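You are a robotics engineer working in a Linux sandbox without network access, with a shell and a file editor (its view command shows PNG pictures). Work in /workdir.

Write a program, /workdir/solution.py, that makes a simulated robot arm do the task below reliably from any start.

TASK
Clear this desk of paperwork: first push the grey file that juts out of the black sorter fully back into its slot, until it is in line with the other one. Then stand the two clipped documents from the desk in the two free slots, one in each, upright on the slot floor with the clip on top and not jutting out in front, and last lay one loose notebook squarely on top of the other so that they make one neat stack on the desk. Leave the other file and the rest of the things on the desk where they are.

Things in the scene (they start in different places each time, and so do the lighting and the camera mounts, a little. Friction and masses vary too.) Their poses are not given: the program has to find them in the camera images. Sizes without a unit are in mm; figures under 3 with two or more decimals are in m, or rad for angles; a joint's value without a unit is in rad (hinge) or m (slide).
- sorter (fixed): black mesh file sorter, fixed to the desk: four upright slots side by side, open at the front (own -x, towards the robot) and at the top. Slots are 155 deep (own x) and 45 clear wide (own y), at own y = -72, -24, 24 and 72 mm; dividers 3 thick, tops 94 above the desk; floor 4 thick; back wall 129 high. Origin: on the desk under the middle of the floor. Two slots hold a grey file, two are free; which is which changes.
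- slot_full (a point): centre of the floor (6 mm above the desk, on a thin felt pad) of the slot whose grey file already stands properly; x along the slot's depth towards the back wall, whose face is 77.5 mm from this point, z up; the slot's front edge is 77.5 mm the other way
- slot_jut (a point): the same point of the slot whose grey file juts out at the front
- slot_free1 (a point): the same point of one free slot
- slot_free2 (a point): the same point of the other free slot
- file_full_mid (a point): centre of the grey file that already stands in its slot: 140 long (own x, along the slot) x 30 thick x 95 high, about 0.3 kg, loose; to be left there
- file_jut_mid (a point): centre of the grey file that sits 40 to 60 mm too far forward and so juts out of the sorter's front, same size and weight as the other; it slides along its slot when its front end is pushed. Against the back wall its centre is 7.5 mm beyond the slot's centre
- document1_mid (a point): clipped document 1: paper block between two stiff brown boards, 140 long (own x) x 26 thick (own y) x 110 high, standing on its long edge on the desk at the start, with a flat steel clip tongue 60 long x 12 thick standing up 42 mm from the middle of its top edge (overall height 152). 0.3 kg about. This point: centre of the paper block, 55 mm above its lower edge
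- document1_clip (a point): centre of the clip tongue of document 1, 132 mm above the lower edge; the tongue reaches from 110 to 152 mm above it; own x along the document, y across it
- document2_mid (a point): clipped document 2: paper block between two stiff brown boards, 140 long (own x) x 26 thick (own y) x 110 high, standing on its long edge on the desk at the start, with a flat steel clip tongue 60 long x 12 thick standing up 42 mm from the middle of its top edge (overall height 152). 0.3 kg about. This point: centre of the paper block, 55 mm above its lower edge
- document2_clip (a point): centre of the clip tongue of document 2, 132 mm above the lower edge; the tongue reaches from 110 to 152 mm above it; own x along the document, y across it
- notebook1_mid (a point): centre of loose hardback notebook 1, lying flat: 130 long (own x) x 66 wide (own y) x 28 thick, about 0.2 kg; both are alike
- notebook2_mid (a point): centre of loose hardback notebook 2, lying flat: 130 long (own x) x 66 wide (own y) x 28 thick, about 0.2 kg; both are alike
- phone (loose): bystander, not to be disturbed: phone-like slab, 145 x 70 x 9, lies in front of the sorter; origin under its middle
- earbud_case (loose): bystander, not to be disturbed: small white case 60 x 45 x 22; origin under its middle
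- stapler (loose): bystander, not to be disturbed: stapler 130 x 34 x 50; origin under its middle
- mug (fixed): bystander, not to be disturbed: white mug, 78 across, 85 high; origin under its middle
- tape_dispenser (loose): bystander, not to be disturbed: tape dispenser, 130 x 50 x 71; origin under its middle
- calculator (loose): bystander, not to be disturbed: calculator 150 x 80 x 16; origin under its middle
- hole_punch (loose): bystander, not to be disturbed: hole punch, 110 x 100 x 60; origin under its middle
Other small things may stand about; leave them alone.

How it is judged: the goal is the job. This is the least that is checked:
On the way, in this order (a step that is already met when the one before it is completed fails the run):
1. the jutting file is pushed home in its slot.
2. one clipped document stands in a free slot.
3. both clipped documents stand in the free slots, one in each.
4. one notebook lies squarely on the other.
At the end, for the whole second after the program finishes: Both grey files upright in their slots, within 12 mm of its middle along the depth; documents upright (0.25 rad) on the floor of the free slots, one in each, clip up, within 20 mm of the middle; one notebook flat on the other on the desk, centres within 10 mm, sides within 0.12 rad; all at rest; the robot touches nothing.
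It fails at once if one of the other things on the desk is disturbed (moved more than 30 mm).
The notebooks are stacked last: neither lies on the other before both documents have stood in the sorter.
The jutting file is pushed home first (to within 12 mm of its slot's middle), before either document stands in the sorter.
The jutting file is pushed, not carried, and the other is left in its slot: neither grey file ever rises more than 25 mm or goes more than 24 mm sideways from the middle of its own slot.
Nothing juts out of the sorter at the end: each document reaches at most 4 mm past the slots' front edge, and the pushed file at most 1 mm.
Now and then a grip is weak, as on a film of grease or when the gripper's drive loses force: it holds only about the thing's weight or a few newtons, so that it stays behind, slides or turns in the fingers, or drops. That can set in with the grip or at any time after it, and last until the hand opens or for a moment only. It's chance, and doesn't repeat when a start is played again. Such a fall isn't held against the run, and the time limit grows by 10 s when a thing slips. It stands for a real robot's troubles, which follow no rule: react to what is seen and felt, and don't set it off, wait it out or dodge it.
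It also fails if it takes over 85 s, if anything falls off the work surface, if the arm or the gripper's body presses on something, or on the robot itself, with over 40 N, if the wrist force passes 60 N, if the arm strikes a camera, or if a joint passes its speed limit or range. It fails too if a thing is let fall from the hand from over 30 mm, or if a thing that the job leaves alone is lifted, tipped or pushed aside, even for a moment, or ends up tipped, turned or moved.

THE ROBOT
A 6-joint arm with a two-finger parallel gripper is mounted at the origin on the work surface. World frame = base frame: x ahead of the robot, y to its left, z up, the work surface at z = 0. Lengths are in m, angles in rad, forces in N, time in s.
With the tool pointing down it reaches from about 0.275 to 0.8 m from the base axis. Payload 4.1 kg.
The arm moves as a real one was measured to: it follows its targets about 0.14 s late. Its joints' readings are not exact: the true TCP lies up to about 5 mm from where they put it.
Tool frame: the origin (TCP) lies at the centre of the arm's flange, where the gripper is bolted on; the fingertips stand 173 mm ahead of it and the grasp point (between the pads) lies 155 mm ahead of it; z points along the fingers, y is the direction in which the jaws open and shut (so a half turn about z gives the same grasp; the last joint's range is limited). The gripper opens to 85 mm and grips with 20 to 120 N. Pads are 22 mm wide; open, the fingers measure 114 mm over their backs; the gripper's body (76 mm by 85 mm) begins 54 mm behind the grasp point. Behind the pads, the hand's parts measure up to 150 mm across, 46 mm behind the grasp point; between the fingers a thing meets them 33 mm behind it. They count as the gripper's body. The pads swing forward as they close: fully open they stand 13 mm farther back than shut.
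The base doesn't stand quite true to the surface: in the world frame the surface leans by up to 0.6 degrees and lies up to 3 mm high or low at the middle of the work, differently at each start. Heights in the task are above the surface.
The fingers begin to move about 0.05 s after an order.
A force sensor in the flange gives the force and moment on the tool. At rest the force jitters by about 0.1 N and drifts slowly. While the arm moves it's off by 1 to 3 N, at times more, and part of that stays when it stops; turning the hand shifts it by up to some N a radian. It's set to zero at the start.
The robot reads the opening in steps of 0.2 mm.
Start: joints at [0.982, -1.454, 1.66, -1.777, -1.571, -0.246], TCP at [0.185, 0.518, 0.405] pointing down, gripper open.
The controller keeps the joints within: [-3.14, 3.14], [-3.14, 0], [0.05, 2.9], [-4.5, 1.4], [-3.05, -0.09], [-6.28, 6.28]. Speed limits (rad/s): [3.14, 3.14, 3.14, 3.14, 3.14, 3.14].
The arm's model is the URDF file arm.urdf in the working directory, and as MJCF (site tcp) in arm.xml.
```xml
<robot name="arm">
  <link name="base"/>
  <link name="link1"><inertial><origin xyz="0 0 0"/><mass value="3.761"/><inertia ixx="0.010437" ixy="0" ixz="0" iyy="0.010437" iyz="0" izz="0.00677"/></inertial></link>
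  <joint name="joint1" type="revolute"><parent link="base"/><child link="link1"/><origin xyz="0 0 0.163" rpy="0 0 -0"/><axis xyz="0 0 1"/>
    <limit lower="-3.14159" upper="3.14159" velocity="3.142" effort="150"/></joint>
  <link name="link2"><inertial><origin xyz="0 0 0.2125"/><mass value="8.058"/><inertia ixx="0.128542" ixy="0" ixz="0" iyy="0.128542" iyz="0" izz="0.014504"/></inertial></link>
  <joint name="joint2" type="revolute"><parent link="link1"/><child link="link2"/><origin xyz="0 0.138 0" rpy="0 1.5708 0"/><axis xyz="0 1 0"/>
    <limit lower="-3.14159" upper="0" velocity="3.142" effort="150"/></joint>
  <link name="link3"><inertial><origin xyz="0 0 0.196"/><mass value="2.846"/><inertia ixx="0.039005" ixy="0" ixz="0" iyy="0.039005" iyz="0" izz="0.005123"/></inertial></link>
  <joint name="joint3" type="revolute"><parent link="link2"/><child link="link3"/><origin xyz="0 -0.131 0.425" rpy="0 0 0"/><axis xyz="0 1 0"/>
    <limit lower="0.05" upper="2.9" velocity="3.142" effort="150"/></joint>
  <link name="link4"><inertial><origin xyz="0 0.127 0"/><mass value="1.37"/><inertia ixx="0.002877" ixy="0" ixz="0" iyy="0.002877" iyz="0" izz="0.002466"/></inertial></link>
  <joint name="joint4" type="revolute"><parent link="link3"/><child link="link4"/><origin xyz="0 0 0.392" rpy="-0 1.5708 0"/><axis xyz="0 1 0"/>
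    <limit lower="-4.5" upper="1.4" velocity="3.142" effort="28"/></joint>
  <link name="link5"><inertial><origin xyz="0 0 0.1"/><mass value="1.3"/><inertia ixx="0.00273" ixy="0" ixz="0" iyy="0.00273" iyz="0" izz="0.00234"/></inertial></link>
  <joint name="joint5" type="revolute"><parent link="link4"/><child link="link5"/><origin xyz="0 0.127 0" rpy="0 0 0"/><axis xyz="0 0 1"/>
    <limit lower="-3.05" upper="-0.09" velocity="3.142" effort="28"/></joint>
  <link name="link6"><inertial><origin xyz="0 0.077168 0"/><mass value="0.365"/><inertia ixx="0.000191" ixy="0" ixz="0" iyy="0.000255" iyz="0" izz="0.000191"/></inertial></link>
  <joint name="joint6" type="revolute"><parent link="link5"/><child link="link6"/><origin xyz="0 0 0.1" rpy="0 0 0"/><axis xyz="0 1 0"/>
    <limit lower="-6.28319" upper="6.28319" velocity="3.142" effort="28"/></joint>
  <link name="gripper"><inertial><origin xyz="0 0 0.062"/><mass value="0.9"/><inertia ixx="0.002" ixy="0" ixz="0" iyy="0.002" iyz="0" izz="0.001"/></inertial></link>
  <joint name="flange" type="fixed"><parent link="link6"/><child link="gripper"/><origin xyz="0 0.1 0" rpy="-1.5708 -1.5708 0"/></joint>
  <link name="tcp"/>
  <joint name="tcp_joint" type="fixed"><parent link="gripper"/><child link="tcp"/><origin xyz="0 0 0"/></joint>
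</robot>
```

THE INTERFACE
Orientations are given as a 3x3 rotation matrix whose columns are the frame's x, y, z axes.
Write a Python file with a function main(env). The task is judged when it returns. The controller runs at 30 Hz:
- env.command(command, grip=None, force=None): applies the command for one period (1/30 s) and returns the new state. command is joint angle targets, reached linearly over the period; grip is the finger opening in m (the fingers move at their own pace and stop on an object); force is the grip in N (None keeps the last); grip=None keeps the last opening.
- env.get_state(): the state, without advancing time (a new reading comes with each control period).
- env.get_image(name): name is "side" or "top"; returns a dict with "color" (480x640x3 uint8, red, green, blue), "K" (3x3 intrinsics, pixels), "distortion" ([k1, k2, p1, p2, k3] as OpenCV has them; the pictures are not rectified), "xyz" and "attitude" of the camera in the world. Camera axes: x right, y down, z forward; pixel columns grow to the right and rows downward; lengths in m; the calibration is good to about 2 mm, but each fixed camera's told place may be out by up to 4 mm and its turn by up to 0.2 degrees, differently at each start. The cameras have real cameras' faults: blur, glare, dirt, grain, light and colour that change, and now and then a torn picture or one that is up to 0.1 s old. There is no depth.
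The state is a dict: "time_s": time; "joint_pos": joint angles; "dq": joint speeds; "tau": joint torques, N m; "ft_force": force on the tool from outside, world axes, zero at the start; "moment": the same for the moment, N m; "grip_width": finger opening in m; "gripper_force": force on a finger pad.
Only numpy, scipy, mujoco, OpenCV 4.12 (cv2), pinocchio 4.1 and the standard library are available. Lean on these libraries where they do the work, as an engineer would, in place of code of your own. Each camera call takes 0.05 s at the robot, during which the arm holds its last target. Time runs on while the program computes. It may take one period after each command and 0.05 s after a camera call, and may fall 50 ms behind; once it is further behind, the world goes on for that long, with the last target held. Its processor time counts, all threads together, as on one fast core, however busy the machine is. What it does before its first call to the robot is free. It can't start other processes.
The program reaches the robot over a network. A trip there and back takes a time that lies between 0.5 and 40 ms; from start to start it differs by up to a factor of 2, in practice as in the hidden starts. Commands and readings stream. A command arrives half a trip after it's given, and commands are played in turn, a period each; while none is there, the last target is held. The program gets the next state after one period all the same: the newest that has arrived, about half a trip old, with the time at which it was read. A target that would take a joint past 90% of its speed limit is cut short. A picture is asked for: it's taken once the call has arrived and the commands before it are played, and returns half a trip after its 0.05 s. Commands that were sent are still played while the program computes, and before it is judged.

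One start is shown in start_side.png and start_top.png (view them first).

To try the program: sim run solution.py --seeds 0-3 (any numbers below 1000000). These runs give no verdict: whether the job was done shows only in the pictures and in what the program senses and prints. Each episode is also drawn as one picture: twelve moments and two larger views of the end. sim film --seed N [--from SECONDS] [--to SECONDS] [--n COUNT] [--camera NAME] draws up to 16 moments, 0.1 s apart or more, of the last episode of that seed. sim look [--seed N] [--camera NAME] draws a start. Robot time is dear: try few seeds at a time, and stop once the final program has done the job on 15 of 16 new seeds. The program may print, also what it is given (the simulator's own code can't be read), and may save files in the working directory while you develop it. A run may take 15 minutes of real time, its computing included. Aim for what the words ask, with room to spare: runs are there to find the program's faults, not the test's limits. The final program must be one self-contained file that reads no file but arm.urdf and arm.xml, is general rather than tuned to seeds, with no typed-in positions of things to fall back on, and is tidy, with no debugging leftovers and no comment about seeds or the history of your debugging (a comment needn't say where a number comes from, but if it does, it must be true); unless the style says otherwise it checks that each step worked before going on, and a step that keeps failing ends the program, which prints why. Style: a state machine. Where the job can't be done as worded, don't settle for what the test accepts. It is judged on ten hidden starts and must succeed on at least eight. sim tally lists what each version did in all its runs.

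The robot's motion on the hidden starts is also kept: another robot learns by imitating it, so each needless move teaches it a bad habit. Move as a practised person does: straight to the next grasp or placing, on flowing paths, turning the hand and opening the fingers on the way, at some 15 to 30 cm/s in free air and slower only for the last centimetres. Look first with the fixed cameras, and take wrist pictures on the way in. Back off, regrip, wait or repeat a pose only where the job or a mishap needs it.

View /workdir/start_side.png

View /workdir/start_top.png

```bash
cd /workdir; ls -la; cat arm.xml; sim --help; sim run --help; sim look --help; sim film --help; nproc; python3 --version
```

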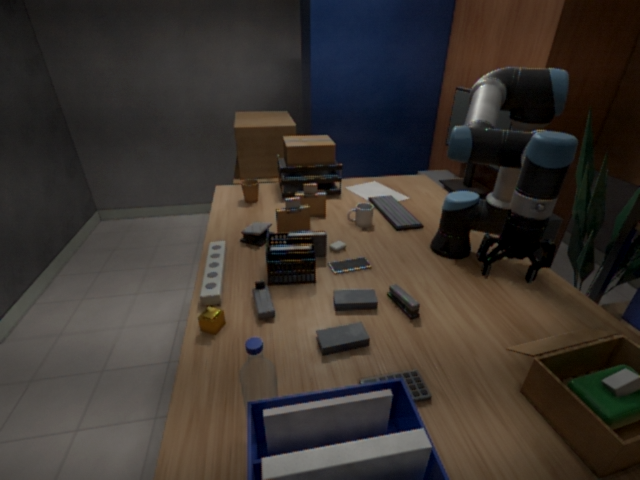

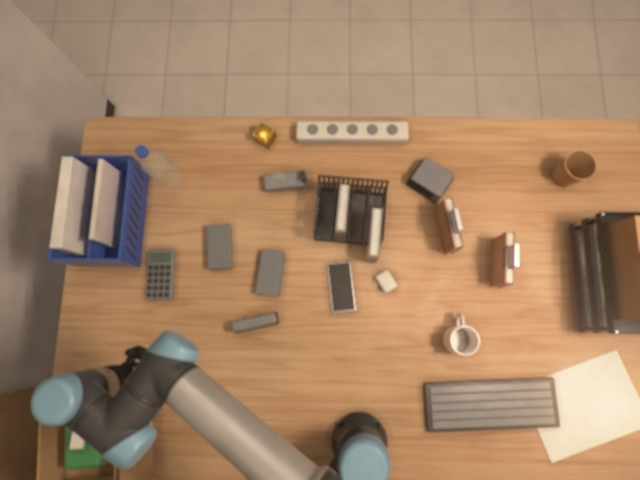

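```text
total 648
drwxr-xr-x  3 agent agent   4096 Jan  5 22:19 .
drwxr-xr-x 23 root  root    4096 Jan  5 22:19 ..
-rw-r--r--  1 agent agent   2848 Jan  1  1970 arm.urdf
-rw-r--r--  1 agent agent   1903 Jan  1  1970 arm.xml
drwxr-xr-x  2 agent agent   4096 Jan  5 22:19 pics
-rw-r--r--  1 agent agent 330795 Jan  1  1970 start_side.png
-rw-r--r--  1 agent agent 308814 Jan  1  1970 start_top.png
<mujoco model="arm">
  <compiler angle="radian" eulerseq="XYZ"/>
  <worldbody>
    <body name="link1" pos="0 0 0.163" euler="0 0 -0">
      <joint name="joint1" axis="0 0 1" range="-3.14159 3.14159" armature="2.92"/>
      <inertial pos="0 0 0" mass="3.761" fullinertia="0.010437 0.010437 0.00677 0 0 0"/>
      <body name="link2" pos="0 0.138 0" euler="0 1.5708 0">
        <joint name="joint2" axis="0 1 0" range="-3.14159 0" armature="2.92"/>
        <inertial pos="0 0 0.2125" mass="8.058" fullinertia="0.128542 0.128542 0.014504 0 0 0"/>
        <body name="link3" pos="0 -0.131 0.425" euler="0 0 0">
          <joint name="joint3" axis="0 1 0" range="0.05 2.9" armature="2.59"/>
          <inertial pos="0 0 0.196" mass="2.846" fullinertia="0.039005 0.039005 0.005123 0 0 0"/>
          <body name="link4" pos="0 0 0.392" euler="-0 1.5708 0">
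            <joint name="joint4" axis="0 1 0" range="-4.5 1.4" armature="0.302"/>
            <inertial pos="0 0.127 0" mass="1.37" fullinertia="0.002877 0.002877 0.002466 0 0 0"/>
            <body name="link5" pos="0 0.127 0" euler="0 0 0">
              <joint name="joint5" axis="0 0 1" range="-3.05 -0.09" armature="0.297"/>
              <inertial pos="0 0 0.1" mass="1.3" fullinertia="0.00273 0.00273 0.00234 0 0 0"/>
              <body name="link6" pos="0 0 0.1" euler="0 0 0">
                <joint name="joint6" axis="0 1 0" range="-6.28319 6.28319" armature="0.292"/>
                <inertial pos="0 0.077168 0" mass="0.365" fullinertia="0.000191 0.000255 0.000191 0 0 0"/>
                <body name="gripper" pos="0 0.1 0" euler="-1.5708 -1.5708 0">
                  <inertial pos="0 0 0.062" mass="0.9" diaginertia="0.002 0.002 0.001"/>
                  <site name="tcp" pos="0 0 0"/>
                </body>
              </body>
            </body>
          </body>
        </body>
      </body>
    </body>
  </worldbody>
</mujoco>usage: sim [-h] {run,look,film,tally} ...

positional arguments:
  {run,look,film,tally}

options:
  -h, --help            show this help message and exit
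usage: sim run [-h] [--seeds SEEDS] [--film] program

positional arguments:
  program

options:
  -h, --help     show this help message and exit
  --seeds SEEDS
  --film
usage: sim look [-h] [--seed SEED] [--camera CAMERA]

options:
  -h, --help       show this help message and exit
  --seed SEED
  --camera CAMERA
usage: sim film [-h] [--seed SEED] [--from START] [--to STOP] [--n N]
                [--camera CAMERA]

options:
  -h, --help       show this help message and exit
  --seed SEED
  --from START
  --to STOP
  --n N
  --camera CAMERA
4
Python 3.13.15
```

```bash
cd /workdir; mkdir -p data; cat > cap.py <<'E'
import numpy as np, pickle, time, os
def main(env):
    d={'top':[], 'side':[]}
    for i in range(4):
        for n in ('top','side'):
            d[n].append(env.get_image(n))
    d['state']=env.get_state()
    for n in ('top','side'):
        print({k:v for k,v in d[n][0].items() if k!='color'})
    print(d['state'])
    f='data/c_%.5f.pkl'%d['top'][0]['xyz'][0]
    pickle.dump(d,open(f,'wb')); print('SAVED',f)
E
time sim run cap.py --seeds 0-3; ls pics data; time sim look --seed 5; sim tally
```

```text
seed 0: ran (2.02 s)
  peaks (forces smoothed over 0.04 s; joint_speed as a share of its limit): {'wrist_N': 0.02, 'joint_speed': 0.0}
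  printed:
    {'K': array([[432.27,   0.  , 321.58],
           [  0.  , 431.83, 240.52],
           [  0.  ,   0.  ,   1.  ]]), 'distortion': array([-5.334e-02,  6.130e-02,  9.000e-05,  2.300e-04, -2.032e-02]), 'xyz': array([0.3153994 , 0.08143038, 1.25068837]), 'attitude': array([[-0.00587932, -0.98426739,  0.17658748],
           [-0.99997584,  0.0064417 ,  0.00261159],
           [-0.00370802, -0.17656786, -0.98428149]])}
    {'K': array([[350.31333333,   0.        , 325.24666667],
           [  0.        , 350.31333333, 249.57333333],
           [  0.        ,   0.        ,   1.        ]]), 'distortion': array([0., 0., 0., 0., 0.]), 'xyz': array([0.71687528, 1.05554146, 0.6796109 ]), 'attitude': array([[-0.98268937,  0.07749878, -0.16827221],
           [ 0.18438287,  0.49745856, -0.84766617],
           [ 0.01801536, -0.86401905, -0.50313669]])}
    {'time_s': 0.7, 'joint_pos': array([ 0.9819  , -1.453488,  1.66002 , -1.77732 , -1.570788, -0.246108]), 'dq': array([-3.68785767e-05,  4.07584386e-04, -7.13614532e-04, -2.67313771e-05,
           -8.33069966e-05, -8.72611103e-04]), 'tau': array([-4.43622054e-03, -2.80711030e+01, -2.26524606e+01, -2.44920681e+00,
           -2.19534437e-02, -2.99379385e-02]), 'ft_force': array([-0.26166408, -0.07290806,  0.09487186]), 'moment': array([0.00074172, 0.00628896, 0.00500872]), 'gripper_force': 0.0, 'grip_width': 0.085407}
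    SAVED data/c_0.31540.pkl
seed 1: ran (1.95 s)
  peaks (forces smoothed over 0.04 s; joint_speed as a share of its limit): {'wrist_N': 0.03, 'joint_speed': 0.0}
  printed:
    {'K': array([[432.27,   0.  , 321.58],
           [  0.  , 431.83, 240.52],
           [  0.  ,   0.  ,   1.  ]]), 'distortion': array([-5.334e-02,  6.130e-02,  9.000e-05,  2.300e-04, -2.032e-02]), 'xyz': array([0.3106839 , 0.09890647, 1.27229365]), 'attitude': array([[-0.01994194, -0.98409024,  0.17654663],
           [-0.99979799,  0.02007177, -0.00105064],
           [-0.00250968, -0.17653192, -0.98429172]])}
    {'K': array([[350.31333333,   0.        , 325.24666667],
           [  0.        , 350.31333333, 249.57333333],
           [  0.        ,   0.        ,   1.        ]]), 'distortion': array([0., 0., 0., 0., 0.]), 'xyz': array([0.72194002, 1.07422169, 0.68343972]), 'attitude': array([[-0.97784755,  0.11560037, -0.17450134],
           [ 0.20897659,  0.49153624, -0.84541168],
           [-0.01195617, -0.86315044, -0.50480528]])}
    {'time_s': 0.6333, 'joint_pos': array([ 0.9819  , -1.453524,  1.66002 , -1.777308, -1.570788, -0.246096]), 'dq': array([-3.11972889e-05,  3.13905914e-04,  1.23729759e-04, -1.03268473e-04,
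            8.46528261e-04, -3.82497643e-04]), 'tau': array([-2.45266864e-01, -2.77614536e+01, -2.26789765e+01, -2.49731933e+00,
            4.65388919e-03, -4.24904720e-02]), 'ft_force': array([-0.10223576,  0.22027232, -0.14074425]), 'moment': array([ 0.00447356,  0.00177037, -0.00122566]), 'gripper_force': 0.0, 'grip_width': 0.085407}
    SAVED data/c_0.31068.pkl
seed 2: ran (1.92 s)
  peaks (forces smoothed over 0.04 s; joint_speed as a share of its limit): {'wrist_N': 0.03, 'joint_speed': 0.0}
  printed:
    {'K': array([[432.27,   0.  , 321.58],
           [  0.  , 431.83, 240.52],
           [  0.  ,   0.  ,   1.  ]]), 'distortion': array([-5.334e-02,  6.130e-02,  9.000e-05,  2.300e-04, -2.032e-02]), 'xyz': array([0.30758679, 0.10728671, 1.27291031]), 'attitude': array([[ 0.01467861, -0.98332068,  0.181287  ],
           [-0.99967669, -0.0181969 , -0.01775929],
           [ 0.02076194, -0.18096771, -0.98326987]])}
    {'K': array([[350.31333333,   0.        , 325.24666667],
           [  0.        , 350.31333333, 249.57333333],
           [  0.        ,   0.        ,   1.        ]]), 'distortion': array([0., 0., 0., 0., 0.]), 'xyz': array([0.71074389, 1.07161758, 0.71373715]), 'attitude': array([[-0.98528995,  0.08564315, -0.14788157],
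           [ 0.17083934,  0.51489603, -0.84005714],
           [ 0.00419849, -0.85296385, -0.5219531 ]])}
    {'time_s': 0.6083, 'joint_pos': array([ 0.981864, -1.453512,  1.66002 , -1.777308, -1.570836, -0.246096]), 'dq': array([ 5.66277875e-04, -1.22603807e-04,  6.06734198e-04,  3.16527879e-05,
            5.03455026e-04,  3.66215835e-04]), 'tau': array([ 4.34943723e-02, -2.81341520e+01, -2.26293827e+01, -2.50465373e+00,
           -6.49143007e-03, -6.04948308e-03]), 'ft_force': array([-0.01730172, -0.17656951, -0.25070112]), 'moment': array([0.00058691, 0.00285376, 0.00149102]), 'gripper_force': 0.0, 'grip_width': 0.085407}
    SAVED data/c_0.30759.pkl
seed 3: ran (1.92 s)
  peaks (forces smoothed over 0.04 s; joint_speed as a share of its limit): {'wrist_N': 0.02, 'joint_speed': 0.0}
  printed:
    {'K': array([[432.27,   0.  , 321.58],
           [  0.  , 431.83, 240.52],
           [  0.  ,   0.  ,   1.  ]]), 'distortion': array([-5.334e-02,  6.130e-02,  9.000e-05,  2.300e-04, -2.032e-02]), 'xyz': array([0.31045521, 0.09553409, 1.27077798]), 'attitude': array([[ 0.02318142, -0.98672095,  0.16076192],
           [-0.99967927, -0.02123844,  0.0137941 ],
           [-0.0101966 , -0.16103012, -0.98689682]])}
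    {'K': array([[350.31333333,   0.        , 325.24666667],
           [  0.        , 350.31333333, 249.57333333],
           [  0.        ,   0.        ,   1.        ]]), 'distortion': array([0., 0., 0., 0., 0.]), 'xyz': array([0.68967626, 1.07931182, 0.67363156]), 'attitude': array([[-0.98336542,  0.08891091, -0.1583897 ],
           [ 0.18163116,  0.47363897, -0.86178666],
           [-0.0016027 , -0.87621971, -0.48190917]])}
    {'time_s': 0.6083, 'joint_pos': array([ 0.981888, -1.4535  ,  1.660008, -1.777284, -1.5708  , -0.246084]), 'dq': array([ 0.00052284, -0.00037505, -0.00014207,  0.00039221, -0.00061198,
           -0.00019421]), 'tau': array([ 2.66317295e-01, -2.82185630e+01, -2.26167178e+01, -2.50439721e+00,
            1.18033599e-02,  4.74551338e-02]), 'ft_force': array([ 0.0391983 , -0.0544351 ,  0.25480158]), 'moment': array([ 0.00439475,  0.00318967, -0.00325701]), 'gripper_force': 0.0, 'grip_width': 0.085407}
    SAVED data/c_0.31046.pkl
4 run
data:
c_0.30759.pkl
c_0.31046.pkl
c_0.31068.pkl
c_0.31540.pkl

pics:
picture: /workdir/pics/look_1.png
version 1, cap.py: 4 runs, on seeds 0-3; peak wrist force 0 N, highest fall 0 mm, largest shift of a thing to be left alone 0 mm
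The program as it stands hasn't run.

real	0m5.690s
user	0m0.011s
sys	0m0.011s

real	0m1.583s
user	0m0.027s
sys	0m0.000s
```

```bash
cd /workdir; mv data/c_0.31540.pkl data/s0.pkl; mv data/c_0.31068.pkl data/s1.pkl; mv data/c_0.30759.pkl data/s2.pkl; mv data/c_0.31046.pkl data/s3.pkl
sim run cap.py --seeds 4-15 > log; grep -E "^seed|SAVED" log | paste - - | awk '{gsub(":","",$2); system("mv "$NF" data/s"$2".pkl")}'; ls data
cat > mont.py <<'E'
import pickle,cv2,numpy as np,sys
def load(s): return pickle.load(open(f'data/s{s}.pkl','rb'))
for k in range(4):
  for cam,(x0,y0,x1,y1),z in (('top',(130,90,570,380),2),('side',(170,160,460,400),3)):
    ims=[cv2.resize(load(s)[cam][0]['color'][y0:y1,x0:x1,::-1],None,fx=z,fy=z,interpolation=cv2.INTER_CUBIC) for s in range(4*k,4*k+4)]
    cv2.imwrite(f'pics/m_{cam}{k}.png',np.vstack([np.hstack(ims[:2]),np.hstack(ims[2:])]))
E
python3 mont.py
```

View /workdir/pics/m_top0.png

View /workdir/pics/m_side0.png

View /workdir/pics/m_top1.png

View /workdir/pics/m_top2.png

View /workdir/pics/m_top3.png

```text
s0.pkl
s1.pkl
s10.pkl
s11.pkl
s12.pkl
s13.pkl
s14.pkl
s15.pkl
s2.pkl
s3.pkl
s4.pkl
s5.pkl
s6.pkl
s7.pkl
s8.pkl
s9.pkl
```

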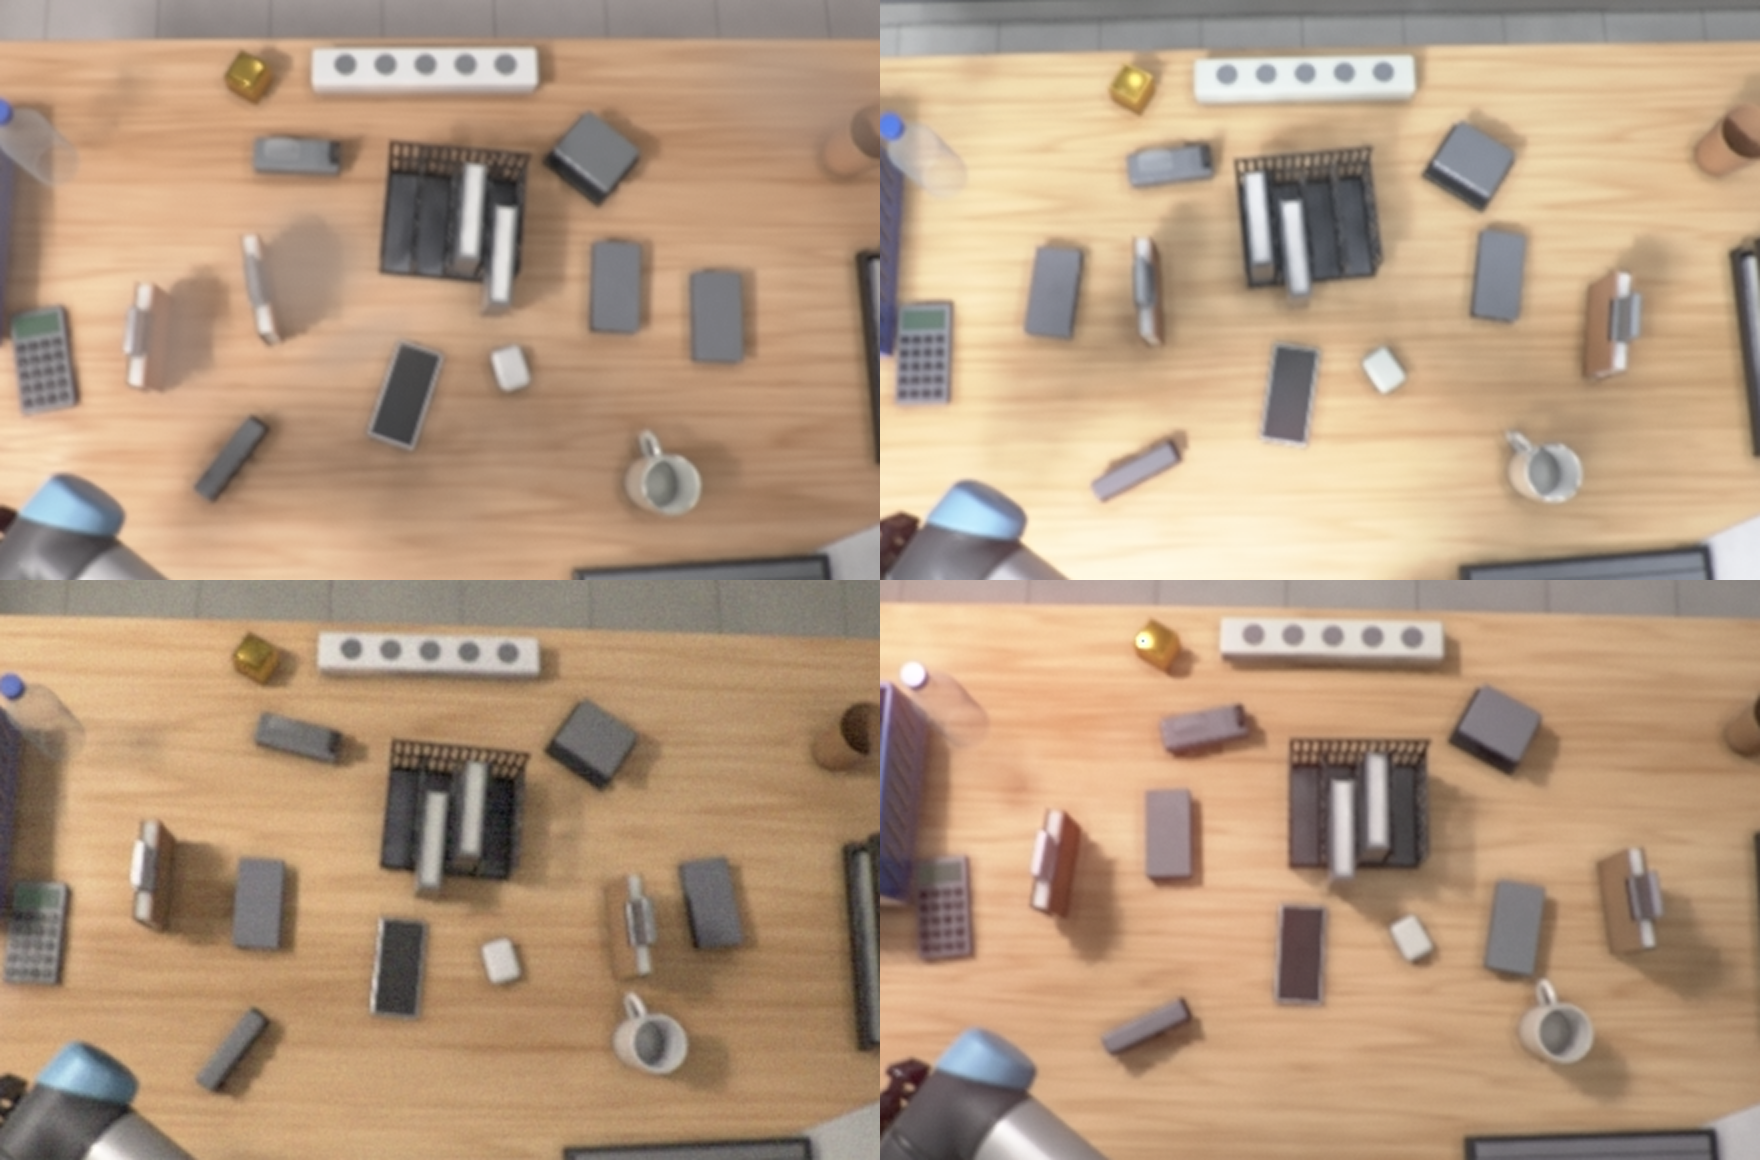

